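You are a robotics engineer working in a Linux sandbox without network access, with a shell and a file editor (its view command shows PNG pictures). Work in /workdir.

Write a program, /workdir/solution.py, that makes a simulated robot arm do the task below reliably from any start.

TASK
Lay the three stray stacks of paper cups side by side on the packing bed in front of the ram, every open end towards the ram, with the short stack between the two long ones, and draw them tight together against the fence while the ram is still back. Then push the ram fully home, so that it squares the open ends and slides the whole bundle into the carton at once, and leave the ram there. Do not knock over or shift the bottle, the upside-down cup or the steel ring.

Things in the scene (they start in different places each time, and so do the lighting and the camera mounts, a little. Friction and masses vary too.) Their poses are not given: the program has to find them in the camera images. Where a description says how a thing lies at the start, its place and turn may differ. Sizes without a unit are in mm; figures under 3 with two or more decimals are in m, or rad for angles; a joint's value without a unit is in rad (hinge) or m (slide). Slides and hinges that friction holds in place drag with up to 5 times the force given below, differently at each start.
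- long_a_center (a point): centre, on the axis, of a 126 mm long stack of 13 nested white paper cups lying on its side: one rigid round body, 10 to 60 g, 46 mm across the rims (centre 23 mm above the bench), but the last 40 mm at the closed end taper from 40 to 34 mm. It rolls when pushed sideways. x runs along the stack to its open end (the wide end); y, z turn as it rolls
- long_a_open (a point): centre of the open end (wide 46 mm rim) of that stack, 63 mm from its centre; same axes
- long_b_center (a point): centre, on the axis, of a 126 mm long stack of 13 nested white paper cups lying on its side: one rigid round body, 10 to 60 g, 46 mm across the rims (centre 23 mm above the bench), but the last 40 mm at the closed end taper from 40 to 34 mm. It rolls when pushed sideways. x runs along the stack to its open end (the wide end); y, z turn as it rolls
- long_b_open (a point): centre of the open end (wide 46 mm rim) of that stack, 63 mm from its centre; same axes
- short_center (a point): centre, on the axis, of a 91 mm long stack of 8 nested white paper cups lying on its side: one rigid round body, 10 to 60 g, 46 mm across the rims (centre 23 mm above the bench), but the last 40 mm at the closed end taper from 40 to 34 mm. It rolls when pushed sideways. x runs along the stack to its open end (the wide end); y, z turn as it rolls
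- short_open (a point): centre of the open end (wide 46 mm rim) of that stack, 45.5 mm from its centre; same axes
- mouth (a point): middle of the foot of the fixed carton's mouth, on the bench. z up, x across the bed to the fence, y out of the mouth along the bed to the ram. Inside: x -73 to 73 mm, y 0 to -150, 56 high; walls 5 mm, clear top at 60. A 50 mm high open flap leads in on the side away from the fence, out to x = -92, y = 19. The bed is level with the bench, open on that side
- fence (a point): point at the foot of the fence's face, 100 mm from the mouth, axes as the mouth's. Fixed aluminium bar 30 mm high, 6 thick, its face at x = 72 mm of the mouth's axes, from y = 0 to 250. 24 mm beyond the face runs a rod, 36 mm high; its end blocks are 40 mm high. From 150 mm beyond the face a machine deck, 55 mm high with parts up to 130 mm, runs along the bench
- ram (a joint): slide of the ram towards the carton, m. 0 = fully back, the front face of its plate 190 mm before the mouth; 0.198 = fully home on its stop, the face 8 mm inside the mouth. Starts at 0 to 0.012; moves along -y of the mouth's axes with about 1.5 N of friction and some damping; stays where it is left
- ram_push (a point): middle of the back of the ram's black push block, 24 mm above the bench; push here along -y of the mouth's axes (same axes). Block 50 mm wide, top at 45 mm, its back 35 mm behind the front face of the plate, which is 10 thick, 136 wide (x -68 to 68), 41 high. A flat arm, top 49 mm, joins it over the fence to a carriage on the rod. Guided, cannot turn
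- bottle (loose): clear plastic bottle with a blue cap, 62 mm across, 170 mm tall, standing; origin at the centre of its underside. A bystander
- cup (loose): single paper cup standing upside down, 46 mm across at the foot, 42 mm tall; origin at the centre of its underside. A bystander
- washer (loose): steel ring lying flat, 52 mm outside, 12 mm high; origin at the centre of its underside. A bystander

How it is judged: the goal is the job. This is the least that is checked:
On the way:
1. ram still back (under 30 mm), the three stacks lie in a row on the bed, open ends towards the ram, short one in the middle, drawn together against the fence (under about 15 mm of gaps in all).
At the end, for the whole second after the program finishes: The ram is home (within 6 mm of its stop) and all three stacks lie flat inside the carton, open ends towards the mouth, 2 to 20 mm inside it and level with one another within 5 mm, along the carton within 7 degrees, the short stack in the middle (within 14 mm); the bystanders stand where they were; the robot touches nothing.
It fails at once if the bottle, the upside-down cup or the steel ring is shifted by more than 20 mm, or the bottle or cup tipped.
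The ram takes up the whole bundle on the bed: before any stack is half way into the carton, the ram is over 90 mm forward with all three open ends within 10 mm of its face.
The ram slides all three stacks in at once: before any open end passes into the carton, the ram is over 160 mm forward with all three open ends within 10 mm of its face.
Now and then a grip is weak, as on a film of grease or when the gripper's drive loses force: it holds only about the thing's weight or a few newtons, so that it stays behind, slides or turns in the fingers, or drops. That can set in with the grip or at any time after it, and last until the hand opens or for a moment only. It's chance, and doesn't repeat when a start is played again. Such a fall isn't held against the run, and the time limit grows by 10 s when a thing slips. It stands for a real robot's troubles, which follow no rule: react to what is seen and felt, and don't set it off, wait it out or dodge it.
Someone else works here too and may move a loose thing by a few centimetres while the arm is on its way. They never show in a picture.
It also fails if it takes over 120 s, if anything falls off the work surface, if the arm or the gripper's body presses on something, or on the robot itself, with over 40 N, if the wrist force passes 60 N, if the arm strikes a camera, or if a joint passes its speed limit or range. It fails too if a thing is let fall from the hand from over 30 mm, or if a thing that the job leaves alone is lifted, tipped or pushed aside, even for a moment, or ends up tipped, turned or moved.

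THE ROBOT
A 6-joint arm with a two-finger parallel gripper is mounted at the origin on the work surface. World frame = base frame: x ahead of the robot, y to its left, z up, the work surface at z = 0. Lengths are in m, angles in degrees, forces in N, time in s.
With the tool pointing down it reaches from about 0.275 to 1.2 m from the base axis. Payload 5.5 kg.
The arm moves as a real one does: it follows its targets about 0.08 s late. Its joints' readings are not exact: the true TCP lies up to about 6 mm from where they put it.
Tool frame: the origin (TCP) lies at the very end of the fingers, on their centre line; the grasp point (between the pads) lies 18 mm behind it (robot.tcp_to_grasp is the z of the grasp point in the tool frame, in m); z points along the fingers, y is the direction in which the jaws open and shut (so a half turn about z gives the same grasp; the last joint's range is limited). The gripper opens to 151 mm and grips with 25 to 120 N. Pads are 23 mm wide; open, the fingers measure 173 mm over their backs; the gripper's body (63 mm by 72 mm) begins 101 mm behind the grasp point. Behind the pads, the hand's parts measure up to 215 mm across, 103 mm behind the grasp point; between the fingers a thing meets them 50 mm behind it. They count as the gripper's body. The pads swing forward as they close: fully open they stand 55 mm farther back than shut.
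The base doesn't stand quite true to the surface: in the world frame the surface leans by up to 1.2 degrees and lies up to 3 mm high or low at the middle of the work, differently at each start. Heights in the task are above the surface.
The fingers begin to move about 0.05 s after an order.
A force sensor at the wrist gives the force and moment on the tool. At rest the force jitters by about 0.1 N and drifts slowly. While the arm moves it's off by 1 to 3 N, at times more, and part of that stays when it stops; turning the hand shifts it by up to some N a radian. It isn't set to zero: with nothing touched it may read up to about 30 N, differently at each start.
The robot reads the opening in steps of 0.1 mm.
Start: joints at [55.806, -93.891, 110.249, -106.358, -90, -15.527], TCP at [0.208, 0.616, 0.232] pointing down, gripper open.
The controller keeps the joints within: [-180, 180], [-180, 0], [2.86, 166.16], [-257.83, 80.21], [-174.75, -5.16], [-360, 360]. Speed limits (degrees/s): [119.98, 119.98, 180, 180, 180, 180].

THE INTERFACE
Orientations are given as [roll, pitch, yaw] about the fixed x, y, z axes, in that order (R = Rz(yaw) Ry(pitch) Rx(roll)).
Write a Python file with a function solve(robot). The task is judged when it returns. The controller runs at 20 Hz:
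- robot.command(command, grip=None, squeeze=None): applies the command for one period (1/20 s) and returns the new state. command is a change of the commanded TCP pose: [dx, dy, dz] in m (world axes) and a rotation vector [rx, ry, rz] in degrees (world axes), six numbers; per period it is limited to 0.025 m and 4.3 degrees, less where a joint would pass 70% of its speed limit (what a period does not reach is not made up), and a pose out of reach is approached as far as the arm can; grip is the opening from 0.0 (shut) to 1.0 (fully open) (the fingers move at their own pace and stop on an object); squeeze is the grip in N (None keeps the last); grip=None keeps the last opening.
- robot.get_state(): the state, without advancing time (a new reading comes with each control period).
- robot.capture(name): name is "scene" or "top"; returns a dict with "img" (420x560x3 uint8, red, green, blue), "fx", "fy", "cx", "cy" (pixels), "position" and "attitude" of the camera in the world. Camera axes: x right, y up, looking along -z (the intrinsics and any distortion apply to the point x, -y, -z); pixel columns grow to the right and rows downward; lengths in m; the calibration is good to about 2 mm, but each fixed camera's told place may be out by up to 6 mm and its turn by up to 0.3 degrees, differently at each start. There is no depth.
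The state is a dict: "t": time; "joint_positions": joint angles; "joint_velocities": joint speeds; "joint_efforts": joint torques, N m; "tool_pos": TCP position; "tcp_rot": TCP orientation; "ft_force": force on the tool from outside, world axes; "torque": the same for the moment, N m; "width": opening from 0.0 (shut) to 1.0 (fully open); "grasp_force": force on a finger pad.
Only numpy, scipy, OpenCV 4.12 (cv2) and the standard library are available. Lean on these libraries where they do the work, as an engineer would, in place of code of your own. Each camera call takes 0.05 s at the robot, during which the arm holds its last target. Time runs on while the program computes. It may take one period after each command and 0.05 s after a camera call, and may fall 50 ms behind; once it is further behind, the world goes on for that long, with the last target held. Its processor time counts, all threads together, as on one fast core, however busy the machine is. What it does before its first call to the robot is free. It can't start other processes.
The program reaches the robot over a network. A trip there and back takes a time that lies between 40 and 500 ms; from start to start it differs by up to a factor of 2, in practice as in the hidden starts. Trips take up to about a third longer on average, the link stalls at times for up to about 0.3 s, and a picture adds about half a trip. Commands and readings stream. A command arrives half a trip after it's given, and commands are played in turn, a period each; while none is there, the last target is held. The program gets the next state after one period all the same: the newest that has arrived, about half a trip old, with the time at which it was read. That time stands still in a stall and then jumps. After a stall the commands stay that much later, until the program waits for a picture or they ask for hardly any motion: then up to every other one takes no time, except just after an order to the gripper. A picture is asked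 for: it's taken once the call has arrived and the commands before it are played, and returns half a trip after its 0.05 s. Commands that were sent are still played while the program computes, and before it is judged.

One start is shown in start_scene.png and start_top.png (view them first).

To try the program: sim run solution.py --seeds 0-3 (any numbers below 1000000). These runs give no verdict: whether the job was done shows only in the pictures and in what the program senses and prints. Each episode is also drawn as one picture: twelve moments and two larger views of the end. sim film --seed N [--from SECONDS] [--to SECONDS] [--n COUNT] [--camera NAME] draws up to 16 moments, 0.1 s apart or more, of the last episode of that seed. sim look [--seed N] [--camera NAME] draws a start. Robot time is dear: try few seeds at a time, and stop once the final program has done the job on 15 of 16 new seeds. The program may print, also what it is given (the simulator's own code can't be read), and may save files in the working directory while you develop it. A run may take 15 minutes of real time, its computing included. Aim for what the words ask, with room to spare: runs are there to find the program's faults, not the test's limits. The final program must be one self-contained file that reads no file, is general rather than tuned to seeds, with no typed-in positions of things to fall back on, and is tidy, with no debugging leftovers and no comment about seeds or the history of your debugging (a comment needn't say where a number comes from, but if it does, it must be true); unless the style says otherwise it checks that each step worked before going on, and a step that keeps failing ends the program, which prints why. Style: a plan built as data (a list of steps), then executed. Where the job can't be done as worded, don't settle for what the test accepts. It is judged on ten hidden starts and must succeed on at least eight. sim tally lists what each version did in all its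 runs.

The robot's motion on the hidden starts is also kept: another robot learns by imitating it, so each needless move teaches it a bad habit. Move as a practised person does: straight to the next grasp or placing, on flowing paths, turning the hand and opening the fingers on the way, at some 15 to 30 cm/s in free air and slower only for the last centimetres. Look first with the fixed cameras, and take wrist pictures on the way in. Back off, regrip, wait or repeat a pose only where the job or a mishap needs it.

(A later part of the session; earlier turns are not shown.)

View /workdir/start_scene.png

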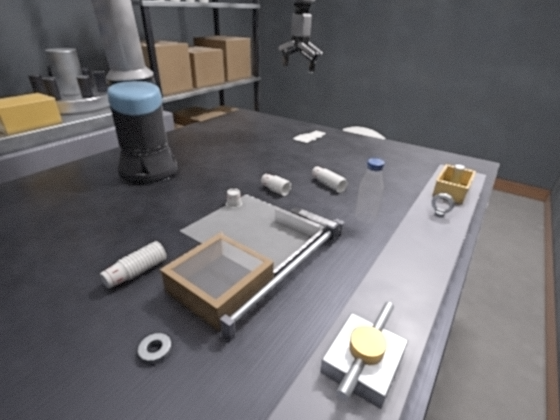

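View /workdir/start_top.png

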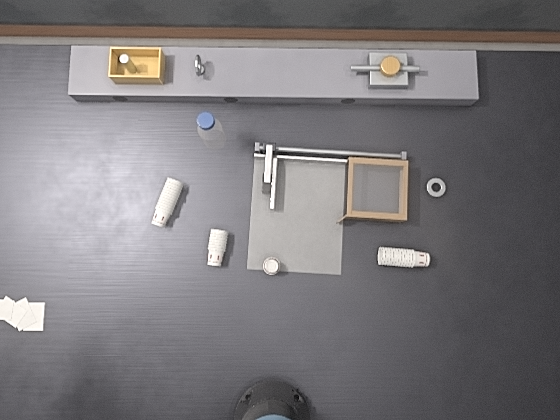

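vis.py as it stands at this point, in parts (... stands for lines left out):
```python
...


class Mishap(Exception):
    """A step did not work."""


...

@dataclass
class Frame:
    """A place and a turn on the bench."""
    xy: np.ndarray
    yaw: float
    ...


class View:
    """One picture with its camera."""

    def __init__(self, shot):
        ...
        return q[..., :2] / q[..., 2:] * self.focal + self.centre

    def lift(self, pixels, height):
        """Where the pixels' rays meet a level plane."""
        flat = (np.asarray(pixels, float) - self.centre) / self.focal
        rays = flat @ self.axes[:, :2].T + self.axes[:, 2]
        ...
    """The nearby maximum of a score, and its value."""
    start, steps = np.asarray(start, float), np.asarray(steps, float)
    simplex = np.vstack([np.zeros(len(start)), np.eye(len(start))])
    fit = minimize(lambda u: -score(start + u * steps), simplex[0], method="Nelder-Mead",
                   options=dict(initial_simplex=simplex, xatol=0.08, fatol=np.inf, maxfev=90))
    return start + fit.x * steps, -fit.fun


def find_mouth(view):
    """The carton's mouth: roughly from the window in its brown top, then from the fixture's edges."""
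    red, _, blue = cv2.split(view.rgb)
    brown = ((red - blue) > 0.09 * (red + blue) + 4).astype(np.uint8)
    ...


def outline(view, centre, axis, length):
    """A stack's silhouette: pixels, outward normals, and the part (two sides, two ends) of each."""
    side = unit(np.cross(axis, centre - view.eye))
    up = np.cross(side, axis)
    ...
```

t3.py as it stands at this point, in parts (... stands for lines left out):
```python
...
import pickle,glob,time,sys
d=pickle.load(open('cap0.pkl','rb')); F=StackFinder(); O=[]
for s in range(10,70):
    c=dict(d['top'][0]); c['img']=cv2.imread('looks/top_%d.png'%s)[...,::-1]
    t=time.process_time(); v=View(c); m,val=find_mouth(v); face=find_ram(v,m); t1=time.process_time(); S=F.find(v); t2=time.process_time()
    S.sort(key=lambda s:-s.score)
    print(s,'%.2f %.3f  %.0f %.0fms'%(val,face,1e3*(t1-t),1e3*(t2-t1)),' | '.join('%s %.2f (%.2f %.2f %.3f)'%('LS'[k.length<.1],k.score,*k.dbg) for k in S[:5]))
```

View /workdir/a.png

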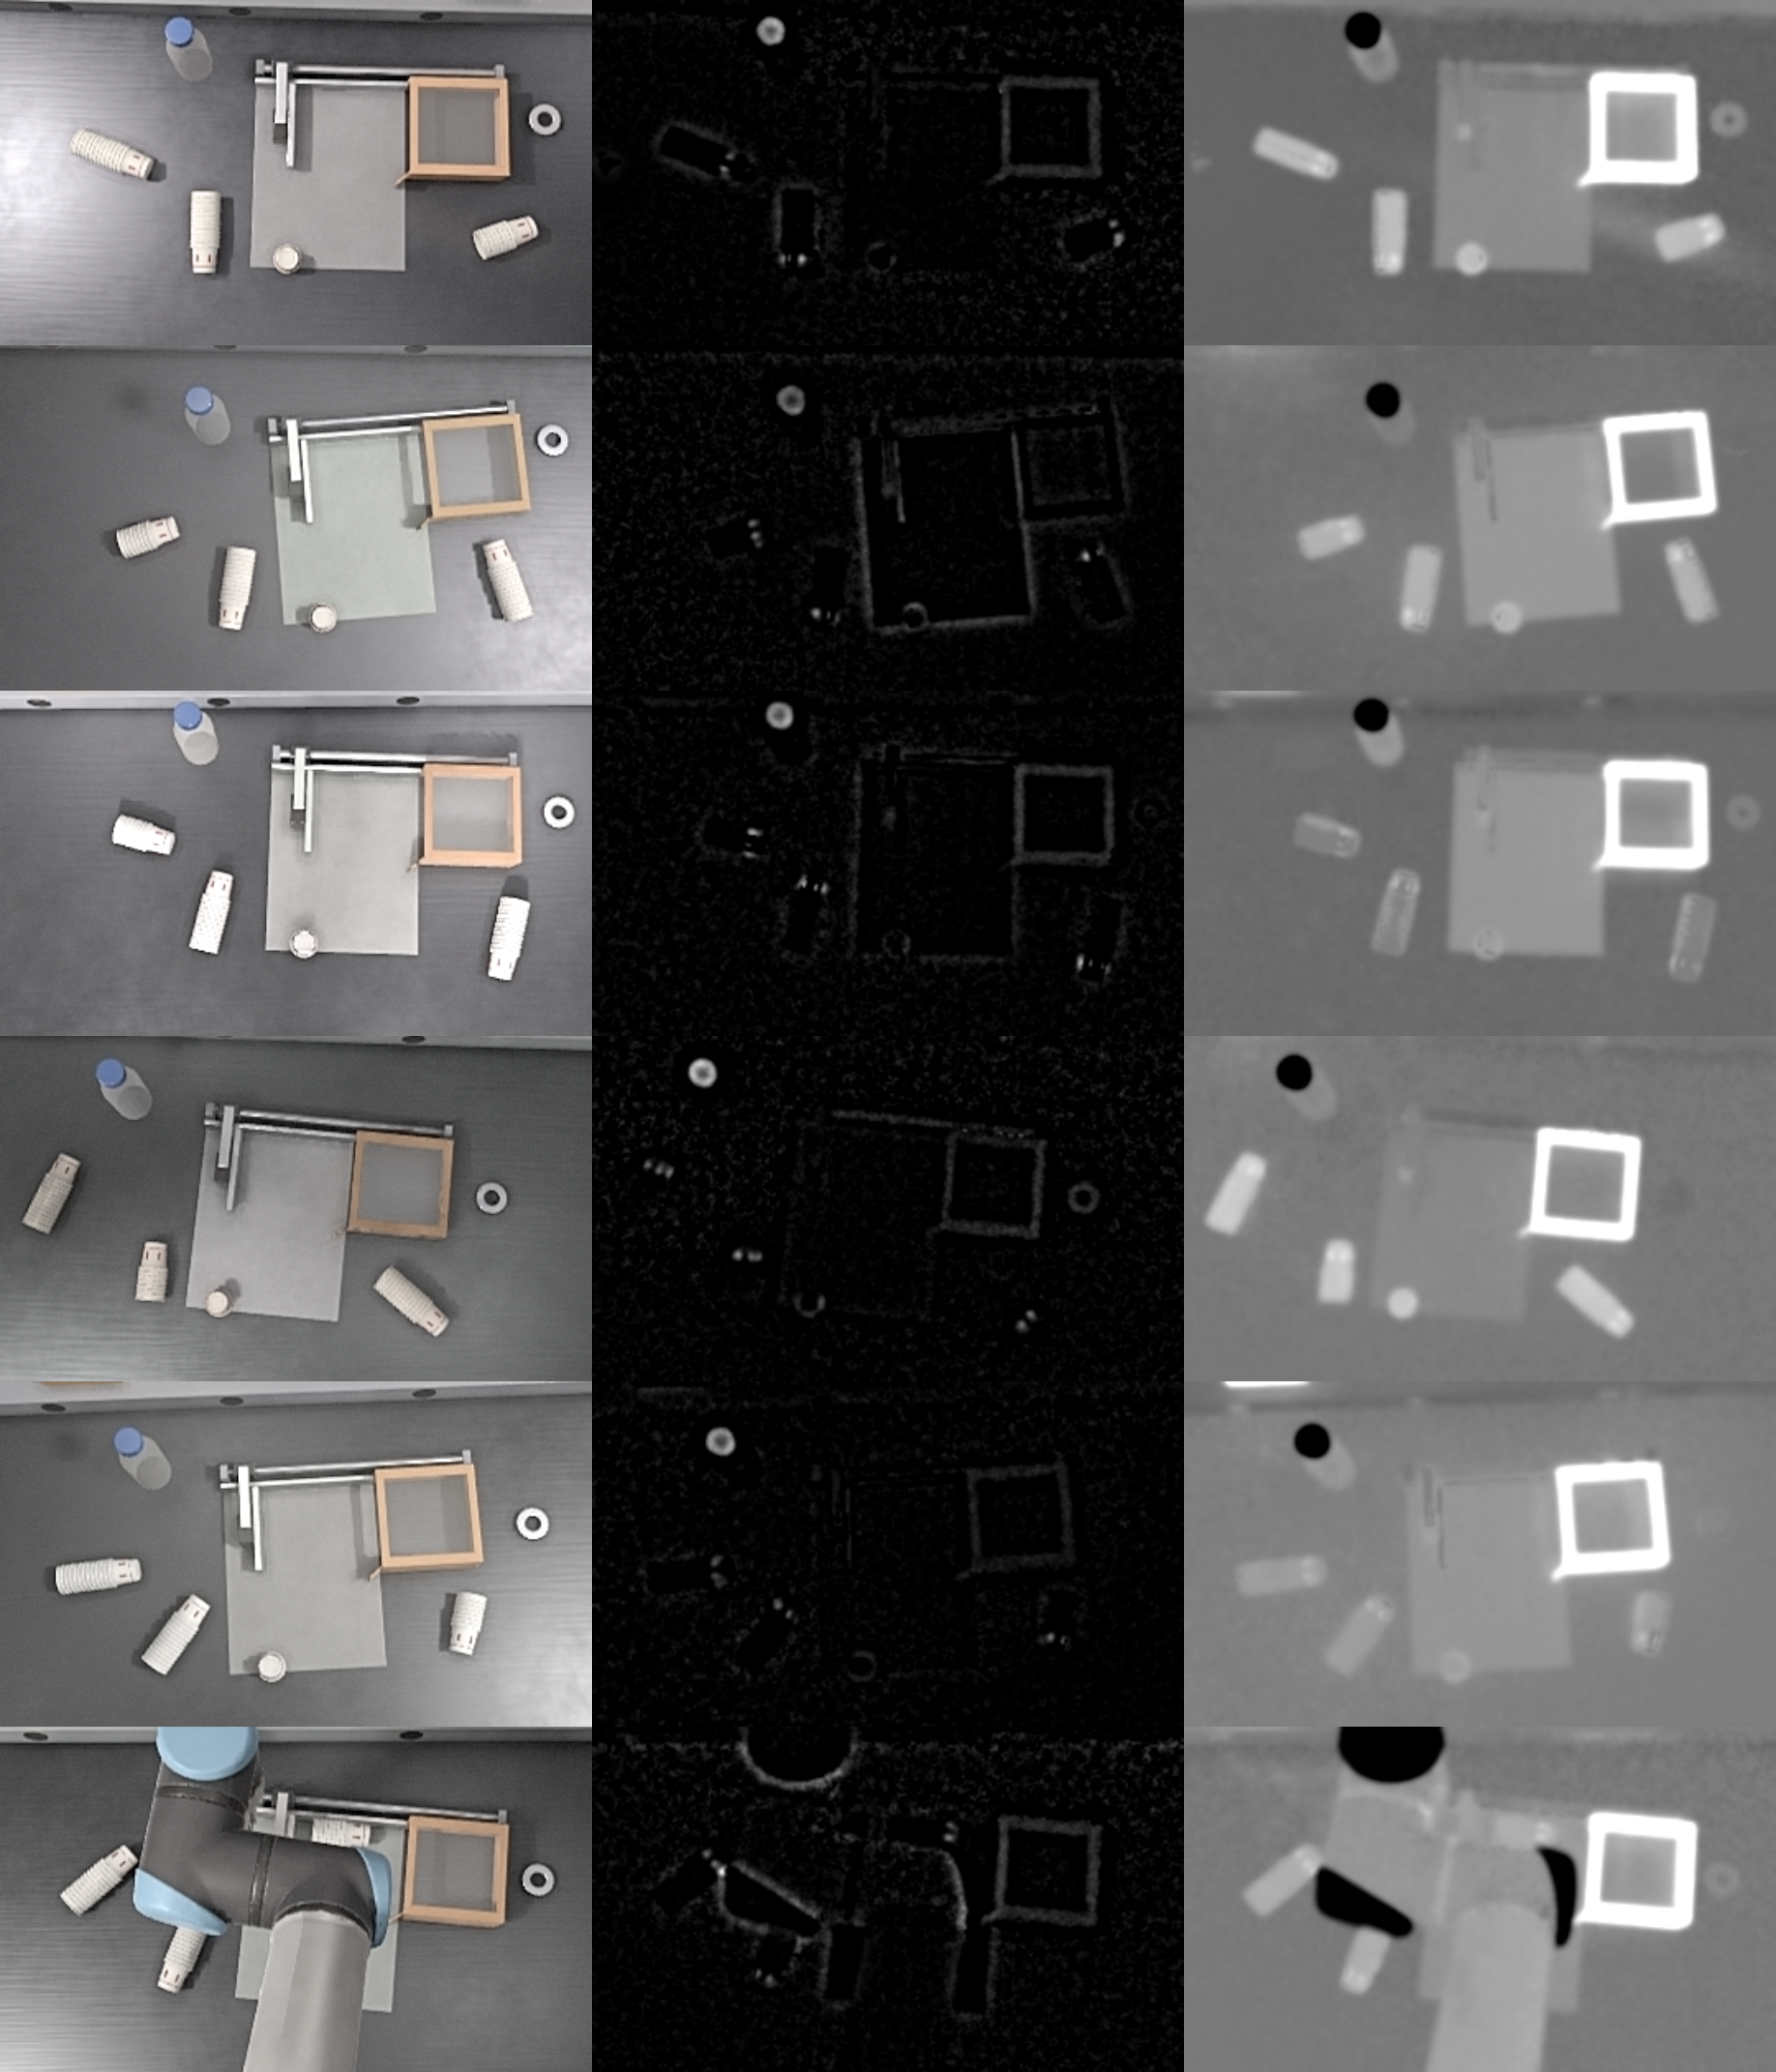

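```bash
cd /workdir; cat > solution.py <<'E'
"""Lay three cup stacks in a row before the ram, draw them to the fence, and ram them into the carton.

The top camera finds everything. The scene camera, which can see under the hand, checks a stack just
before it is taken. The job is a list of steps; each checks its own result, and after a mishap the
bench is looked at again and the list is made anew from what is seen.

Lengths are in m and angles in rad. "Bed" coordinates are those of the carton's mouth: x to the fence,
y to the ram.
"""
from collections import Counter
from dataclasses import dataclass, replace

import cv2
import numpy as np
from scipy.optimize import minimize
from scipy.spatial.transform import Rotation

# The things
RADIUS, TAPER = 0.023, 0.040
LONG, SHORT = 0.126, 0.091
ROW = (LONG, SHORT, LONG)               # from the fence outwards
FENCE_X, FLAP_Y, CARTON_TOP = 0.072, 0.019, 0.060
RAM_BACK, RAM_HOME = 0.190, -0.008      # bed y of the ram's face
RAM_DEPTH = 0.035                       # from its face to the back of the push block

# The hand
PERIOD = 0.05
STROKE, FINGER, PAD = 0.151, 0.011, 0.023
SQUEEZE = 25.0

# The way of working
TRAVEL_Z, GRASP_Z, GATHER_Z, RAM_Z = 0.100, 0.010, 0.014, 0.026
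FAST, UPDOWN, SLOW = 0.26, 0.20, 0.06   # m/s
TURN_RATE = np.radians(75)
WIDE, RELEASE = 0.085, 0.054            # openings for taking and for letting go
FIRST_X, PITCH = 0.021, 0.068           # places on the bed that leave room for a finger on each side
MAX_FAILURES = 4


class Mishap(Exception):
    """A step did not work."""


# ---------------------------------------------------------------- geometry

def heading(yaw):
    return np.array([np.cos(yaw), np.sin(yaw)])


def wrap(angle, period=2 * np.pi):
    return (angle + period / 2) % period - period / 2


def unit(v):
    return v / np.linalg.norm(v, axis=-1, keepdims=True)


@dataclass(eq=False)
class Frame:
    """A place and a turn on the bench."""
    xy: np.ndarray
    yaw: float

    def axes(self):
        return np.array([heading(self.yaw), heading(self.yaw + np.pi / 2)])

    def to_world(self, points):
        out = np.array(points, float)
        out[..., :2] = out[..., :2] @ self.axes() + self.xy
        return out

    def to_local(self, points):
        out = np.array(points, float)
        out[..., :2] = (out[..., :2] - self.xy) @ self.axes().T
        return out


@dataclass(eq=False)
class Stack(Frame):
    """A lying stack: its centre, the direction of its open end, and the height of what it lies on."""
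    length: float
    floor: float = 0.0
    score: float = 0.0

    @property
    def centre(self):
        return np.r_[self.xy, self.floor + RADIUS]


# ---------------------------------------------------------------- vision

class View:
    """One picture with its camera."""

    def __init__(self, shot):
        self.rgb = shot["img"].astype(np.float32)
        self.focal = np.array([shot["fx"], shot["fy"]])
        self.middle = np.array([shot["cx"], shot["cy"]])
        self.eye = np.array(shot["position"], float)
        self.axes = Rotation.from_euler("xyz", shot["attitude"], degrees=True).as_matrix() * [1, -1, -1]
        red, green, blue = cv2.split(cv2.GaussianBlur(self.rgb, (0, 0), 0.7))
        grey = (red + green + blue) / 3 + 20
        self.light = cv2.log(grey)
        self.warmth = (red + green - 2 * blue) / (2 * grey)
        self.warmth -= np.median(self.warmth[::8, ::8])
        # Paper is warmer in tint than the bench, even where glare makes the bench as bright.
        self.paper = self.light + 3 * np.clip(np.minimum(self.warmth, 0.24 - self.warmth), -0.03, 0.08)

    def project(self, points):
        q = (points - self.eye) @ self.axes
        return q[..., :2] / q[..., 2:] * self.focal + self.middle

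    def lift(self, pixels, height):
        """Where the pixels' rays meet a level plane."""
        flat = (np.asarray(pixels, float) - self.middle) / self.focal
        rays = flat @ self.axes[:, :2].T + self.axes[:, 2]
        return (self.eye + rays * (height - self.eye[2]) / rays[..., 2:])[..., :2]


def sample(image, pixels):
    grid = np.asarray(pixels, np.float32)
    out = cv2.remap(image, grid.reshape(-1, grid.shape[-2], 2), None, cv2.INTER_LINEAR,
                    borderMode=cv2.BORDER_REPLICATE)
    return out.reshape(grid.shape[:-1] + image.shape[2:])


def edge_support(image, pixels, normals, reach, scale):
    """From -1 to 1: how clearly the image is brighter just inside an outline than just outside."""
    step = sample(image, pixels - reach * normals) - sample(image, pixels + reach * normals)
    return step / (np.abs(step) + scale)


def edges(*lines):
    """Points along lines (from, to, outward; in mm), and the same points moved outward."""
    points = [np.linspace(a, b, int(np.linalg.norm(np.subtract(b, a)) / 8) + 2) for a, b, _ in lines]
    beyond = [p + (*line[2], 0) for p, line in zip(points, lines)]
    return np.array([np.vstack(points), np.vstack(beyond)]) / 1000


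def edges_score(view, model, reach=1.0):
    inner, outer = view.project(model)
    return edge_support(view.light, inner, unit(outer - inner), reach, 0.2).mean(axis=-1)


FIXTURE_EDGES = edges(
    ((-222, 0, 0), (-105, 0, 0), (0, -1)),          # the bed
    ((-222, 250, 0), (55, 250, 0), (0, 1)),
    ((-228, 6, 0), (-228, 244, 0), (-1, 0)),
    ((78, -5, 60), (78, -140, 60), (1, 0)),         # the carton's top
    ((-70, -155, 60), (70, -155, 60), (0, -1)),
    ((78, 10, 30), (78, 165, 30), (1, 0)))          # the fence's top

RAM_EDGES = edges(                                  # y from the ram's face
    ((-64, 0, 41), (60, 0, 41), (0, -1)),           # the plate's top
    ((-64, 10, 41), (-4, 10, 41), (0, 1)),
    ((4, 14.5, 49), (95, 14.5, 49), (0, -1)),       # the flat arm's top
    ((4, 30.5, 49), (95, 30.5, 49), (0, 1)))


def find_mouth(view):
    """The carton's mouth: roughly from the window in its brown top, then from the fixture's edges."""
    contours, tree = cv2.findContours(np.uint8(view.warmth > 0.14), cv2.RETR_CCOMP, cv2.CHAIN_APPROX_NONE)
    for contour, links in zip(contours, tree[0] if contours else []):
        if links[3] < 0 or len(contour) < 100:
            continue
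        centre, size, angle = cv2.minAreaRect(np.float32(view.lift(contour[:, 0], CARTON_TOP) * 1000))
        if min(size) < 100 or max(size) > 145:
            continue
        yaw = wrap(np.radians(angle), np.pi / 2)    # the fence is on the side away from the robot
        pose = np.r_[np.array(centre) / 1000 + 0.0775 * heading(yaw + np.pi / 2), yaw]
        for reach in (3.0, 1.0):
            simplex = np.vstack([pose, pose + np.diag([0.002, 0.002, 0.01])])
            fit = minimize(lambda p: -edges_score(view, Frame(p[:2], p[2]).to_world(FIXTURE_EDGES), reach),
                           pose, method="Nelder-Mead", options=dict(initial_simplex=simplex, maxfev=60))
            pose = fit.x
        if -fit.fun > 0.2:
            return Frame(pose[:2], pose[2])
    raise Mishap("the carton and its bed are not in the picture")


def find_ram(view, mouth):
    """Bed y of the ram's face."""
    faces = np.arange(0.03, RAM_BACK + 0.003, 0.0005)
    model = RAM_EDGES[:, None] + faces[:, None, None] * [0, 1, 0]
    return faces[np.argmax(edges_score(view, mouth.to_world(model)))]


def find_bottle(view):
    """Where the bottle stands, by its blue cap; None if it is hidden."""
    _, _, stats, centres = cv2.connectedComponentsWithStats(np.uint8(view.warmth < -0.12))
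    for (_, _, w, h, area), centre in zip(stats[1:], centres[1:]):
        if 12 <= min(w, h) and max(w, h) <= 26 and area > 0.6 * w * h:
            return view.lift(centre, 0.165)
    return None


def outline(view, centre, axis, length):
    """A stack's silhouette: pixels, outward normals, and the part (two sides, two ends) of each."""
    side = unit(np.cross(axis, centre - view.eye))
    up = np.cross(side, axis)
    along = np.r_[np.linspace(0.003, TAPER - 0.004, 5), np.arange(TAPER + 0.003, length - 0.002, 0.007)]
    radius = np.where(along < TAPER, 0.017 + 0.003 * along / TAPER, RADIUS)[:, None]
    spine = centre + (along[:, None] - length / 2) * axis
    points, tangents = [spine + radius * side, spine - radius * side], [np.tile(axis, (2 * len(along), 1))]
    base, ahead, above = view.project(centre + 0.01 * np.array([0 * axis, axis, up]))
    arc = np.linspace(0.5, np.pi - 0.5, 7)[:, None]
    for end, r in ((-1, 0.017), (1, RADIUS)):
        bulge = end * np.copysign(1, (ahead - base) @ (above - base)) * up
        points.append(centre + end * length / 2 * axis + r * (np.cos(arc) * side + np.sin(arc) * bulge))
        tangents.append(np.cos(arc) * bulge - np.sin(arc) * side)
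    parts = np.repeat(np.arange(4), [len(p) for p in points])
    points = np.vstack(points)
    pixels = view.project(points)
    normals = unit(view.project(points + 0.001 * np.vstack(tangents)) - pixels)[:, ::-1] * [1, -1]
    normals *= np.sign(np.sum(normals * (pixels - base), axis=1, keepdims=True))
    return pixels, normals, parts


def fit_stack(view, stack):
    """Slide and turn a stack's silhouette onto the picture's edges, coarsely and then finely."""
    height = stack.floor + RADIUS
    for spread in (1.0, 0.35):
        pixels, normals, parts = outline(view, stack.centre, np.r_[heading(stack.yaw), 0], stack.length)
        rim = np.c_[stack.to_local(view.lift(pixels, height)), np.full(len(pixels), height)]
        turns = np.arange(-2, 3) * spread * 0.07
        turned = view.project(np.array([Frame(stack.xy, stack.yaw + t).to_world(rim) for t in turns]))
        shifts = (np.indices((7, 7)).reshape(2, -1).T - 3) * spread
        support = edge_support(view.paper, turned + shifts[:, None, None], normals, 0.6 + spread, 0.15)
        means = np.stack([support[..., parts == k].mean(-1) for k in range(4)], -1)
        score = 0.75 * means.mean(-1) + 0.25 * means.min(-1)
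        weight = np.exp((score - score.max()) / 0.01)
        weight /= weight.sum()
        stack = replace(stack, xy=view.lift(view.project(stack.centre) + weight.sum(1) @ shifts, height),
                        yaw=stack.yaw + weight.sum(0) @ turns, score=score.max())
    return stack


def print_marks(view, stack):
    """How much more red print shows at the closed end than at the open end."""
    u, v = np.meshgrid(np.arange(0.008, 0.034, 0.0015), np.arange(-0.015, 0.0151, 0.0015))
    top = np.sqrt(0.019 ** 2 - v ** 2) + stack.floor + RADIUS
    spots = np.array([np.dstack([end * (stack.length / 2 - u), v, top]) for end in (-1, 1)])
    rgb = sample(view.rgb, view.project(stack.to_world(spots))).reshape(2, -1, 3)
    red = np.sort((rgb[..., 0] - rgb[..., 1]) / (rgb[..., 0] + 20))
    closed_end, open_end = red[:, -15] - red[:, red.shape[1] // 2]
    return closed_end - open_end


class Finder:
    """Searches the top picture, redrawn as a plan of the bench, for bright patches of known shapes."""
    CELL, SHAPE, CORNER = 0.004, (192, 320), (0.10, -0.64)
    YAWS = np.radians(np.arange(0, 180, 12))

    def __init__(self):
        index = np.dstack(np.indices(self.SHAPE))
        self.cells = self.CORNER + self.CELL * index
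        offsets = self.CELL * wrap(index, np.array(self.SHAPE))
        self.bars = []
        for length in (LONG, SHORT):
            for yaw in self.YAWS:
                local = np.abs(Frame(np.zeros(2), yaw).to_local(offsets))
                depth = np.minimum(length / 2 + 0.002 - local[..., 0], 0.021 - local[..., 1])
                self.bars.append(self.spectrum(depth, 2 * length + 4 * RADIUS))
        self.disc = [self.spectrum(r - np.linalg.norm(offsets, axis=2), 2 * np.pi * r) for r in (0.017, 0.026)]

    def spectrum(self, depth, perimeter):
        return cv2.dft(np.float32(np.clip(depth / 0.008 + 0.5, 0, 1) * self.CELL / perimeter))

    def match(self, view, shapes):
        """For each shape and place: the share of the shape's border across which it gets brighter inwards."""
        plan = sample(view.paper, view.project(np.dstack([self.cells, np.full(self.SHAPE, RADIUS)])))
        di, dj = np.gradient(plan)
        size = np.hypot(di, dj) + 0.06
        inflow = cv2.dft(np.float32(-np.gradient(di / size, axis=0) - np.gradient(dj / size, axis=1)))
        return np.array([cv2.idft(cv2.mulSpectrums(inflow, shape, 0), flags=cv2.DFT_SCALE | cv2.DFT_REAL_OUTPUT)
                         for shape in shapes])

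    def stacks(self, view, mouth):
        """Everything that has a stack's outline and its print, best first."""
        maps = self.match(view, self.bars).reshape(2, -1, *self.SHAPE)
        best = maps.max(axis=1)
        either = best.max(axis=0) * (mouth.to_local(self.cells)[..., 0] < FENCE_X + 0.13)
        found = []
        for _ in range(14):
            i, j = np.unravel_index(either.argmax(), self.SHAPE)
            if either[i, j] < 0.2:
                break
            corner = np.maximum([i - 6, j - 6], 0)
            guesses = []
            for k, length in enumerate((LONG, SHORT)):
                near = best[k, corner[0]:i + 7, corner[1]:j + 7]
                a, b = corner + np.unravel_index(near.argmax(), near.shape)
                guesses.append(Stack(self.cells[a, b], self.YAWS[maps[k, :, a, b].argmax()], length, score=near.max()))
            fits = []
            for guess in guesses:
                marks = print_marks(view, guess)
                if abs(marks) > 0.012:
                    fits.append(fit_stack(view, replace(guess, yaw=guess.yaw + np.pi * (marks < 0))))
            winner = max(fits or guesses, key=lambda s: s.score)
            if fits and winner.score > 0.35 and print_marks(view, winner) > 0.012:
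                found.append(winner)
            box = np.s_[max(i - 25, 0):i + 26, max(j - 25, 0):j + 26]
            either[box][np.all(np.abs(winner.to_local(self.cells[box])) < (0.07, 0.032), axis=2)] = 0
            either[i, j] = 0
        return sorted(found, key=lambda s: -s.score)

    def discs(self, view, mouth, stacks):
        """Where the small round bystanders, the cup and the ring, stand."""
        local = mouth.to_local(self.cells)
        free = (local[..., 0] < FENCE_X + 0.13) & (np.abs(local[..., 0] - 0.025) > 0.1) | (np.abs(local[..., 1] - 0.045) > 0.21)
        for stack in stacks:
            free &= np.any(np.abs(stack.to_local(self.cells)) > (stack.length / 2 + 0.01, 0.035), axis=2)
        scores = self.match(view, self.disc).max(axis=0) * free
        peaks = (scores == cv2.dilate(scores, np.ones((11, 11)))) & (scores > 0.5)
        return self.cells[peaks]


def follow_stack(before, after, stack):
    """Find a stack's patch of an earlier picture in a later one: its shift on the bench, and the likeness."""
    reach = 20
    pixels = outline(before, stack.centre, np.r_[heading(stack.yaw), 0], stack.length)[0]
    low, high = np.int32(pixels.min(axis=0)) - 3, np.int32(pixels.max(axis=0)) + 4
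    mask = np.zeros((high - low)[::-1], np.uint8)
    cv2.fillConvexPoly(mask, cv2.convexHull(np.int32(np.round(pixels - low))), 1)
    mask = cv2.dilate(mask, np.ones((5, 5)))
    patches = []
    for view, margin in ((before, 0), (after, reach)):
        size = high - low + 2 * (margin + 8)
        patch = cv2.getRectSubPix(view.paper, tuple(map(int, size)), tuple((low + high - 1) / 2))
        patches.append((patch - cv2.GaussianBlur(patch, (0, 0), 4))[8:-8, 8:-8])
    likeness = np.nan_to_num(cv2.matchTemplate(patches[1], patches[0], cv2.TM_CCOEFF_NORMED, mask=mask))
    weight = np.exp((likeness - likeness.max()) / 0.03)
    shift = np.sum(np.indices(likeness.shape)[::-1] * weight, axis=(1, 2)) / weight.sum() - reach
    return after.lift(after.project(stack.centre) + shift, stack.centre[2]) - stack.xy, likeness.max()


# ---------------------------------------------------------------- motion

@dataclass
class Leg:
    """A straight piece of a path. An opening is ordered as the piece begins."""
    xy: np.ndarray
    z: float
    speed: float
    yaw: float = None
    opening: float = None


class Arm:
    """Keeps the commanded pose (x, y, z, yaw) of the downward-pointing hand and moves it smoothly."""
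    BLEND = np.hanning(13)[1:-1] / np.hanning(13).sum()

    def __init__(self, robot):
        self.robot = robot
        self.state = robot.get_state()
        self.pose = np.r_[self.state["tool_pos"], np.radians(self.state["tcp_rot"][2])]
        self.last_move = np.zeros(4)

    @property
    def xy(self):
        return self.pose[:2].copy()

    @property
    def width(self):
        return self.state["width"] * STROKE

    def send(self, pose, opening=None):
        move = pose - self.pose
        grip = None if opening is None else opening / STROKE
        self.state = self.robot.command([*move[:3], 0.0, 0.0, np.degrees(move[3])], grip=grip, squeeze=SQUEEZE)
        self.pose, self.last_move = np.array(pose), move

    def hold(self, periods=1, opening=None):
        for _ in range(periods):
            self.send(self.pose, opening)

    def brake(self):
        move = self.last_move
        for share in (0.75, 0.5, 0.25, 0.0):
            self.send(self.pose + share * move)

    def look(self, camera):
        view = View(self.robot.capture(camera))
        self.state = self.robot.get_state()
        return view

    def glide(self, legs, watch=None):
        """Run through the legs without stopping, rounding the corners. watch() may raise a Mishap."""
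        knots, times, orders = [self.pose], [0.0], {}
        for leg in legs:
            knot = np.r_[leg.xy, leg.z, knots[-1][3] if leg.yaw is None else leg.yaw]
            move = knot - knots[-1]
            if leg.opening is not None:
                orders[round(times[-1] / PERIOD) + len(self.BLEND) // 2] = leg.opening
            knots.append(knot)
            times.append(times[-1] + max(np.linalg.norm(move[:3]) / leg.speed, abs(move[3]) / TURN_RATE, 1e-3))
        lead = len(self.BLEND) - 1
        ticks = np.arange(1 - lead, np.ceil(times[-1] / PERIOD) + lead + 1) * PERIOD
        path = np.array([np.convolve(np.interp(ticks, times, c), self.BLEND, "valid") for c in np.array(knots).T]).T
        for tick, pose in enumerate(path):
            self.send(pose, orders.get(tick))
            if watch:
                try:
                    watch()
                except Mishap:
                    self.brake()
                    raise

    def push(self, direction, distance, speed, creep, watch=None):
        """Push along a level direction until something stops the hand; return how far it went.

        distance() tells where the stop is expected and speed(gone) how fast to go. For the last
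        `creep` before the stop the target never leads the hand by more than a small step, which
        bounds the force however late the readings come.
        """
        start, rest = self.pose.copy(), self.state["ft_force"].copy()
        gone, rate, drag = 0.0, 0.0, []
        for _ in range(300):
            seen = (self.state["tool_pos"][:2] - start[:2]) @ direction
            force = (rest - self.state["ft_force"])[:2] @ direction
            if watch:
                watch(seen)
            drag.append(force)
            if force > max(np.median(drag[-25:]), 0) + 5 or force > 16:
                return seen
            if seen > distance() + 0.025:
                raise Mishap("the hand met no stop where one was expected")
            left = distance() - creep - gone
            wanted = min(speed(gone), np.sqrt(2 * 0.25 * max(left, 0)) + 0.012)
            rate = min(wanted, rate + 0.4 * PERIOD)
            gone = max(gone, min(gone + rate * PERIOD, max(distance() - creep, seen + 0.0026)))
            self.send(start + np.r_[gone * direction, 0, 0])
        raise Mishap("the push does not come to an end")


# ---------------------------------------------------------------- the job

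@dataclass
class Step:
    action: str
    stack: Stack = None
    slot: int = None

    def __str__(self):
        return self.action if self.slot is None else f"{self.action} stack {self.slot + 1}"


class Job:
    def __init__(self, robot, finder):
        self.arm, self.finder = Arm(robot), finder
        self.mouth = self.face = self.scene = self.bottle = None
        self.stacks, self.discs = [], []
        self.row = []               # the stacks that lie in their places, from the fence outwards
        self.grasp = None           # the held stack's centre along the hand, and the hand's yaw against it

    # -- looking

    def survey(self):
        top = self.arm.look("top")
        self.scene = self.arm.look("scene")
        self.mouth = self.mouth or find_mouth(top)
        self.face = find_ram(top, self.mouth)
        found = self.finder.stacks(top, self.mouth)
        self.stacks = [s for s in found if s.length == LONG][:2] + [s for s in found if s.length == SHORT][:1]
        if len(self.stacks) < 3:
            raise Mishap(f"only {len(self.stacks)} of the three stacks can be seen lying on the bench")
        self.discs = self.finder.discs(top, self.mouth, self.stacks)
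        bottle = find_bottle(top)
        self.bottle = self.bottle if bottle is None else bottle
        print("DBG survey", self.mouth, self.face, self.bottle, self.discs, *self.stacks, sep="\n  ")

    def stand_back(self):
        """Draw the empty hand in towards the base, out of the top camera's way."""
        arm = self.arm
        arm.glide([Leg(arm.xy, max(arm.pose[2], TRAVEL_Z), UPDOWN),
                   *self.crossing(0.33 * unit(arm.xy), TRAVEL_Z + 0.02)])

    def in_place(self, stack, slot):
        """Whether a stack lies well enough to be that member of the row."""
        x, y = self.mouth.to_local(stack.xy)
        open_end = y + stack.length / 2
        return (stack.length == ROW[slot] and abs(wrap(stack.yaw - self.mouth.yaw - np.pi / 2)) < 0.17
                and -0.022 < x - self.slot_x(slot) < 0.035 and FLAP_Y + LONG - 0.008 < open_end < self.face + 0.003)

    def slot_x(self, slot):
        if slot == 0:
            return FIRST_X
        return self.mouth.to_local(self.row[slot - 1].xy)[0] - PITCH

    # -- planning

    def make_plan(self):
        self.row, loose = [], list(self.stacks)
        for slot in range(3):
            lying = [s for s in loose if self.in_place(s, slot)]
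            if not lying:
                break
            self.row.append(lying[0])
            loose.remove(lying[0])
        plan = []
        for slot in range(len(self.row), 3):
            stack = min((s for s in loose if s.length == ROW[slot]), key=lambda s: np.linalg.norm(s.xy - self.arm.xy))
            loose.remove(stack)
            plan += [Step("take", stack, slot), Step("lay", stack, slot)]
        return plan + [Step("gather"), Step("ram"), Step("withdraw")]

    def crossing(self, xy, z=TRAVEL_Z, yaw=None, opening=None):
        """Legs to a point at travelling height: straight, unless that passes too near the bottle."""
        start = self.arm.xy
        if self.bottle is not None:
            line = xy - start
            share = (self.bottle - start) @ line / max(line @ line, 1e-9)
            away = start + share * line - self.bottle
            if 0 < share < 1 and np.linalg.norm(away) < 0.125:
                turned = None if yaw is None else self.arm.pose[3] + share * (yaw - self.arm.pose[3])
                return [Leg(self.bottle + 0.135 * unit(away), z, FAST, turned, opening), Leg(xy, z, FAST, yaw)]
        return [Leg(xy, z, FAST, yaw, opening)]

    def choose_grasp(self, stack):
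        return (0.006 if stack.length == LONG else 0.008), WIDE

    # -- steps

    def take(self, step):
        arm, stack = self.arm, step.stack
        along, opening = self.choose_grasp(stack)
        turn = wrap(self.mouth.yaw + np.pi / 2 - stack.yaw)
        yaws = [y for y in wrap(stack.yaw) + np.pi * np.arange(-2, 3) if max(abs(y), abs(y + turn)) < 5.0]
        yaw = min(yaws, key=lambda y: abs(y - arm.pose[3]))
        spot = stack.to_world([along, 0])
        rise = [Leg(arm.xy, TRAVEL_Z, UPDOWN)] if arm.pose[2] < TRAVEL_Z else []
        arm.glide(rise + self.crossing(spot, TRAVEL_Z + stack.floor, yaw, opening))
        shift, likeness = follow_stack(self.scene, arm.look("scene"), stack)
        print("DBG follow", shift, likeness)
        if likeness < 0.7 or np.linalg.norm(shift) > 0.008:
            raise Mishap("the stack is no longer where it was seen")
        z = stack.floor + GRASP_Z
        arm.glide([Leg(spot, z + 0.02, UPDOWN), Leg(spot, z, 1.5 * SLOW)])
        arm.hold(opening=0.0)
        if self.row:
            self.check_row(arm.look("top"))
        for _ in range(40):
            if arm.state["grasp_force"] > SQUEEZE / 2 or arm.width < 0.035:
                break
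            arm.hold()
        if not 0.042 < arm.width < 0.048:
            raise Mishap(f"the fingers closed to {arm.width * 1000:.0f} mm, not on the stack's rims")
        self.grasp = (along, yaw + turn, arm.width)

    def check_row(self, top):
        for slot, laid in enumerate(self.row):
            seen = fit_stack(top, fit_stack(top, laid))
            print("DBG row", slot, self.mouth.to_local(laid.xy), self.mouth.to_local(seen.xy), wrap(seen.yaw - laid.yaw), seen.score, print_marks(top, seen))

    def lay(self, step):
        arm, stack = self.arm, step.stack
        along, yaw, held = self.grasp
        open_end = (FLAP_Y + LONG + self.face) / 2
        centre = self.mouth.to_world([self.slot_x(step.slot), open_end - stack.length / 2])
        laid = Stack(centre, self.mouth.yaw + np.pi / 2, stack.length)
        spot = laid.to_world([along, 0])

        def still_held():
            if arm.width < held - 0.004:
                raise Mishap("the stack slipped from the fingers")

        arm.glide([Leg(arm.xy, TRAVEL_Z + stack.floor, UPDOWN), *self.crossing(spot, TRAVEL_Z, yaw),
                   Leg(spot, GRASP_Z + 0.022, UPDOWN), Leg(spot, GRASP_Z + 0.012, SLOW),
                   Leg(spot, GRASP_Z, SLOW, opening=held + 0.0008)], still_held)
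        arm.hold(3, RELEASE)
        self.stacks[self.stacks.index(stack)] = laid
        self.row.append(laid)

    def gather(self, step):
        arm, mouth = self.arm, self.mouth
        x = mouth.to_local(self.row[2].xy)[0] - RADIUS - FINGER - 0.014
        y = (FLAP_Y + LONG + self.face) / 2 - 0.042
        spot = mouth.to_world([x, y])
        yaw = arm.pose[3] + wrap(mouth.yaw + np.pi / 2 - arm.pose[3], np.pi)
        clear = max(arm.pose[2], 0.068)
        arm.glide([Leg(arm.xy, clear, UPDOWN), Leg(spot, clear, FAST if clear > 0.07 else 0.13, yaw, 0.0),
                   Leg(spot, GATHER_Z, 0.13)])
        tight = FENCE_X - 6 * RADIUS - FINGER - x
        gone = arm.push(heading(mouth.yaw), lambda: tight, lambda gone: 0.06, 0.008)
        print("DBG gather", gone - tight)
        if abs(gone - tight) > 0.016:
            raise Mishap("the row is not three stacks wide")

    def ram(self, step):
        arm, mouth = self.arm, self.mouth
        gap = 0.016
        spot = mouth.to_world([0, self.face + RAM_DEPTH + PAD / 2 + gap])
        back = arm.xy - 0.010 * heading(mouth.yaw)
        arm.glide([Leg(back, arm.pose[2], SLOW), Leg(back, 0.08, UPDOWN), *self.crossing(spot, 0.08),
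                   Leg(spot, RAM_Z, 0.15)])
        touch = []

        def feel(seen):
            if not touch and arm.state["grasp_force"] > 0.3 and seen > 0.002:
                touch.append(seen - 0.001)

        def home():
            return (touch[0] if touch else gap) + self.face - RAM_HOME

        forward = -heading(mouth.yaw + np.pi / 2)
        gone = arm.push(forward, home, lambda gone: 0.04 if gone < gap + 0.012 else 0.11, 0.005, feel)
        print("DBG ram", touch, gone - home())
        if abs(gone - home()) > 0.008:
            raise Mishap("the ram stopped short of home")

    def withdraw(self, step):
        arm = self.arm
        back = arm.xy + 0.015 * heading(self.mouth.yaw + np.pi / 2)
        arm.glide([Leg(back, arm.pose[2], 0.1), Leg(back, TRAVEL_Z, UPDOWN), Leg(0.36 * unit(back), TRAVEL_Z + 0.02, FAST)])
        arm.look("top")

    def recover(self):
        arm = self.arm
        arm.hold(3, max(arm.width + 0.008, RELEASE))
        self.stand_back()
        self.survey()


def solve(robot):
    cv2.setNumThreads(1)
    job = Job(robot, Finder())
    job.survey()
    plan = job.make_plan()
    failures = Counter()
    while plan:
        step = plan.pop(0)
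        try:
            getattr(job, step.action)(step)
            print("DBG", step, job.arm.state["t"])
        except Mishap as why:
            failures[str(step)] += 1
            print(f"{step}: {why}", job.arm.state["t"])
            if failures[str(step)] >= MAX_FAILURES:
                return
            job.recover()
            plan = job.make_plan()
E
cat > dev.py <<'E'
import sys, pickle, time, importlib.util, numpy as np
spec=importlib.util.spec_from_file_location('sol','/workdir/solution.py'); sol=importlib.util.module_from_spec(spec); sys.modules['sol']=sol; spec.loader.exec_module(sol)
np.set_printoptions(precision=4,suppress=True,linewidth=200)
class Rec:
    def __init__(s,r): s.r=r; s.log=[]; s.pics=[]; s.P=None; s.g=None
    def get_state(s):
        st=s.r.get_state()
        if s.P is None: s.P=np.r_[st['tool_pos'],st['tcp_rot'][2]]
        return st
    def command(s,c,grip=None,squeeze=None):
        s.P=s.P+np.array(c)[[0,1,2,5]]; s.g=s.g if grip is None else grip
        st=s.r.command(c,grip=grip,squeeze=squeeze); s.log.append((s.P,s.g,st)); return st
    def capture(s,n):
        c=s.r.capture(n); s.pics.append((n,c,s.r.get_state())); return c
def solve(robot):
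    r=Rec(robot)
    try: sol.solve(r)
    finally:
        f='/workdir/logs/%d.pkl'%int(time.time()*1000); print('LOG',f); pickle.dump((r.log,r.pics),open(f,'wb'))
E
cat > run.sh <<'E'
#!/bin/bash
# run the logging wrapper and name the logs by seed
sim run ${2:-dev.py} --seeds $1 > out.txt 2>&1
awk '/^seed [0-9]+:/{s=$2; sub(":","",s)} /LOG /{print "mv "$2" logs/s"s".pkl"}' out.txt | sh
cat out.txt
E
chmod +x run.sh; mkdir -p logs
cat > t3.py <<'E'
from solution import *
import pickle,glob,time,sys
cv2.setNumThreads(1); np.set_printoptions(precision=3,suppress=True)
d=pickle.load(open('cap0.pkl','rb')); F=Finder(); O=[]
for s in range(10,70):
    c=dict(d['top'][0]); c['img']=cv2.imread('looks/top_%d.png'%s)[...,::-1]
    t=time.process_time(); v=View(c); m=find_mouth(v); face=find_ram(v,m); t1=time.process_time(); S=F.stacks(v,m); t2=time.process_time()
    D=F.discs(v,m,S[:3]); b=find_bottle(v)
    print(s,'%.3f  %.0f %.0fms'%(face,1e3*(t1-t),1e3*(t2-t1)),' | '.join('%s %.2f %.3f'%('LS'[k.length<.1],k.score,print_marks(v,k)) for k in S[:5]), None if b is None else m.to_local(b), *m.to_local(D))
E
python3 t3.py
```

```text
10 0.185  54 192ms L 0.80 0.032 | S 0.78 0.049 | L 0.74 0.037 [0.096 0.37 ] [-0.217  0.191]
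11 0.186  52 107ms S 0.84 0.044 | L 0.82 0.047 | L 0.78 0.048 [0.109 0.361] [-0.216  0.18 ] [-0.003 -0.215]
12 0.184  52 98ms S 0.83 0.052 | L 0.82 0.058 | L 0.73 0.058 [0.121 0.344] [-0.203  0.191] [ 0.036 -0.227]
13 0.186  58 102ms S 0.81 0.041 | L 0.72 0.043 | L 0.60 0.040 [0.113 0.357] [-0.206  0.185] [-0.016 -0.226]
14 0.178  61 88ms S 0.84 0.045 | L 0.83 0.049 | L 0.82 0.033 [0.12  0.349] [-0.523 -0.265] [-0.21   0.181] [-0.012 -0.22 ] [ 0.24 -0.3 ]
15 0.187  65 123ms L 0.77 0.040 | L 0.74 0.035 | S 0.73 0.047 | S 0.44 0.017 [0.107 0.375] [-0.527  0.084] [-0.211  0.193]
16 0.182  100 148ms S 0.87 0.047 | L 0.85 0.043 | L 0.79 0.045 | L 0.37 0.056 [0.098 0.352] [-0.213  0.184] [ 0.003 -0.224]
17 0.179  66 120ms L 0.82 0.039 | S 0.80 0.054 | L 0.79 0.038 [0.113 0.338] [-0.217  0.186] [ 0.029 -0.238]
18 0.182  55 123ms S 0.82 0.048 | L 0.82 0.037 | L 0.79 0.040 [0.106 0.362] [-0.209  0.19 ] [-0.011 -0.237]
19 0.180  50 124ms S 0.83 0.031 | L 0.82 0.035 | L 0.75 0.026 [0.106 0.36 ] [-0.219  0.19 ] [ 0.012 -0.234]
20 0.186  55 118ms L 0.83 0.057 | S 0.82 0.057 | L 0.71 0.038 [0.096 0.346] [-0.211  0.181] [ 0.012 -0.229]
21 0.186  59 137ms L 0.85 0.050 | S 0.77 0.037 | L 0.72 0.034 None [-0.207  0.183] [ 0.009 -0.221]
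22 0.184  50 100ms S 0.82 0.040 | L 0.77 0.063 | L 0.74 0.057 [0.103 0.373] [-0.218  0.186] [ 0.032 -0.239] [0.271 0.554]
23 0.178  65 100ms L 0.80 0.045 | L 0.80 0.045 | S 0.79 0.041 [0.11  0.356] [-0.209  0.188] [-0.032 -0.213]
24 0.183  53 141ms S 0.84 0.048 | L 0.80 0.054 | L 0.55 0.044 | S 0.41 0.014 [0.106 0.352] [-0.215  0.189] [ 0.024 -0.222] [0.212 0.557]
25 0.187  56 118ms S 0.81 0.038 | L 0.79 0.047 | L 0.77 0.036 [0.109 0.351] [-0.216  0.184] [ 0.022 -0.223] [0.218 0.65 ]
26 0.179  53 105ms S 0.82 0.038 | L 0.81 0.029 | L 0.78 0.035 [0.106 0.364] [-0.209  0.192] [ 0.008 -0.24 ]
27 0.191  55 140ms L 0.86 0.042 | L 0.81 0.047 | S 0.74 0.054 | S 0.42 0.013 | S 0.41 0.016 [0.098 0.37 ] [-0.202  0.172] [ 0.02  -0.239]
28 0.180  58 126ms L 0.83 0.043 | L 0.81 0.029 | S 0.80 0.048 [0.105 0.341] [-0.216  0.187] [ 0.009 -0.237]
29 0.186  52 133ms L 0.81 0.040 | L 0.74 0.049 | S 0.65 0.046 [0.1  0.38] [-0.212  0.184] [ 0.017 -0.233]
30 0.186  56 115ms L 0.81 0.037 | L 0.80 0.045 | S 0.69 0.056 [0.117 0.36 ] [-0.21   0.172] [-0.013 -0.219]
31 0.175  42 99ms L 0.85 0.050 | S 0.85 0.056 | L 0.82 0.054 | S 0.37 0.030 [0.103 0.36 ] [-0.21   0.186] [ 0.003 -0.242]
32 0.186  49 129ms L 0.83 0.042 | S 0.64 0.040 | L 0.64 0.034 | S 0.46 0.016 | S 0.39 0.024 [0.102 0.342] [-0.206  0.175] [ 0.039 -0.248]
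33 0.181  47 135ms L 0.82 0.054 | L 0.79 0.040 | S 0.78 0.066 | S 0.42 0.019 [0.111 0.36 ] [-0.211  0.181] [-0.008 -0.248]
34 0.186  43 88ms L 0.81 0.052 | S 0.79 0.050 | L 0.75 0.041 [0.098 0.348] [-0.509  0.454] [-0.212  0.184]
35 0.189  50 118ms L 0.80 0.044 | L 0.79 0.053 | S 0.77 0.058 [0.115 0.364] [-0.221  0.185] [-0.005 -0.222]
36 0.187  55 101ms L 0.82 0.053 | L 0.80 0.053 | S 0.79 0.059 [0.11  0.345] [-0.508  0.145] [-0.209  0.17 ] [-0.003 -0.233]
37 0.187  53 105ms S 0.84 0.055 | L 0.77 0.041 | L 0.67 0.047 [0.12 0.34] [-0.214  0.184] [-0.02  -0.243] [0.318 0.408]
38 0.186  52 91ms L 0.82 0.040 | S 0.82 0.036 | L 0.74 0.039 [0.106 0.346] [-0.538 -0.174] [-0.208  0.184] [ 0.014 -0.231] [ 0.226 -0.169]
39 0.186  44 105ms S 0.82 0.058 | L 0.74 0.053 | L 0.67 0.044 | S 0.37 0.020 [0.115 0.368] [-0.216  0.176] [0.199 0.624]
40 0.185  53 94ms S 0.80 0.048 | L 0.76 0.046 | L 0.72 0.030 [0.116 0.367] [-0.214  0.181] [ 0.006 -0.237] [0.266 0.576]
41 0.179  54 125ms S 0.80 0.056 | L 0.78 0.052 | L 0.77 0.043 [0.121 0.347] [-0.21   0.179] [ 0.028 -0.22 ]
42 0.180  53 119ms L 0.79 0.046 | S 0.79 0.058 | L 0.77 0.040 [0.104 0.37 ] [-0.211  0.193] [-0.008 -0.235]
43 0.187  55 126ms L 0.82 0.062 | L 0.81 0.053 | S 0.81 0.066 [0.124 0.376] [-0.21  0.19] [-0.019 -0.252]
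44 0.180  55 140ms L 0.86 0.034 | S 0.82 0.054 | L 0.52 0.030 | S 0.39 0.013 | S 0.37 0.022 [0.117 0.356] [-0.205  0.174] [-0.002 -0.21 ]
45 0.188  56 118ms L 0.81 0.045 | S 0.81 0.052 | L 0.80 0.056 [0.121 0.365] [-0.223  0.193] [ 0.006 -0.24 ]
46 0.180  69 134ms L 0.82 0.051 | L 0.81 0.038 | S 0.79 0.043 [0.096 0.352] [-0.21   0.173] [ 0.008 -0.233]
47 0.182  66 173ms L 0.83 0.045 | L 0.80 0.058 | S 0.72 0.039 None [-0.578  0.555] [-0.223  0.187] [ 0.038 -0.222] [0.185 0.601]
48 0.186  70 123ms S 0.83 0.051 | L 0.80 0.045 | L 0.74 0.055 [0.115 0.37 ] [-0.211  0.19 ] [ 0.024 -0.218]
49 0.188  53 131ms S 0.82 0.050 | L 0.73 0.044 | L 0.73 0.042 | S 0.36 0.017 None [-0.217  0.178] [ 0.034 -0.227]
50 0.182  56 165ms S 0.83 0.078 | L 0.82 0.045 | L 0.80 0.040 | S 0.42 0.014 [0.101 0.368] [-0.214  0.175] [ 0.005 -0.246]
51 0.180  57 135ms L 0.83 0.050 | S 0.82 0.056 | L 0.82 0.042 | S 0.38 0.014 [0.118 0.356] [-0.217  0.171] [-0.013 -0.241]
52 0.184  56 117ms S 0.83 0.047 | L 0.83 0.048 | L 0.62 0.051 [0.106 0.364] [-0.209  0.177] [-0.007 -0.22 ]
53 0.185  52 126ms L 0.83 0.050 | L 0.80 0.054 | S 0.72 0.054 | S 0.39 0.015 | S 0.35 0.015 [0.114 0.341] [-0.221  0.173] [ 0.028 -0.234]
54 0.187  55 134ms L 0.79 0.061 | S 0.78 0.050 | L 0.77 0.047 [0.117 0.344] [ 0.017 -0.213]
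55 0.176  67 158ms L 0.82 0.028 | S 0.80 0.064 | L 0.80 0.045 [0.109 0.369] [-0.212  0.174] [ 0.006 -0.224]
56 0.182  67 136ms L 0.80 0.033 | S 0.79 0.040 | L 0.79 0.049 [0.093 0.352] [-0.214  0.181] [ 0.028 -0.23 ]
57 0.180  57 73ms L 0.82 0.033 | S 0.80 0.042 | L 0.80 0.049 [0.103 0.361] [-0.211  0.198] [ 0.02  -0.243]
58 0.185  37 70ms L 0.83 0.041 | S 0.81 0.037 | L 0.79 0.038 [0.118 0.356] [-0.221  0.189] [ 0.028 -0.247]
59 0.179  50 120ms S 0.82 0.050 | L 0.78 0.052 | L 0.69 0.042 [0.111 0.348] [-0.553  0.228] [-0.203  0.19 ] [-0.017 -0.229] [0.21  0.255]
60 0.191  50 100ms S 0.81 0.036 | L 0.77 0.048 | L 0.55 0.045 [0.097 0.345] [-0.222  0.181] [ 0.042 -0.21 ]
61 0.180  48 106ms S 0.84 0.054 | L 0.81 0.050 | L 0.80 0.053 [0.097 0.337] [-0.206  0.189] [ 0.008 -0.225]
62 0.184  48 103ms L 0.84 0.058 | S 0.82 0.048 | L 0.82 0.023 [0.097 0.371] [-0.219  0.184] [ 0.015 -0.214]
63 0.179  46 101ms S 0.82 0.045 | L 0.74 0.049 | L 0.73 0.055 [0.099 0.369] [-0.207  0.177] [-0.017 -0.216]
64 0.179  34 96ms S 0.82 0.043 | L 0.78 0.038 | L 0.76 0.050 [0.119 0.365] [-0.212  0.177] [ 0.008 -0.259]
65 0.180  28 89ms L 0.82 0.055 | S 0.82 0.062 | L 0.80 0.066 | S 0.45 0.034 [0.112 0.378] [-0.204  0.175] [ 0.006 -0.229]
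66 0.184  31 67ms L 0.82 0.034 | S 0.82 0.047 | L 0.76 0.037 [0.104 0.359] [-0.517  0.264] [-0.214  0.184] [ 0.037 -0.231]
67 0.182  31 70ms L 0.82 0.049 | S 0.77 0.041 | L 0.77 0.038 [0.109 0.347] [-0.22   0.178] [ 0.013 -0.22 ]
68 0.189  34 55ms L 0.81 0.026 | L 0.81 0.035 | S 0.70 0.044 [0.113 0.366] [-0.219  0.183] [-0.017 -0.248]
69 0.182  32 55ms L 0.83 0.037 | S 0.82 0.037 | L 0.79 0.031 [0.111 0.339] [-0.537  0.107] [-0.206  0.184]
```

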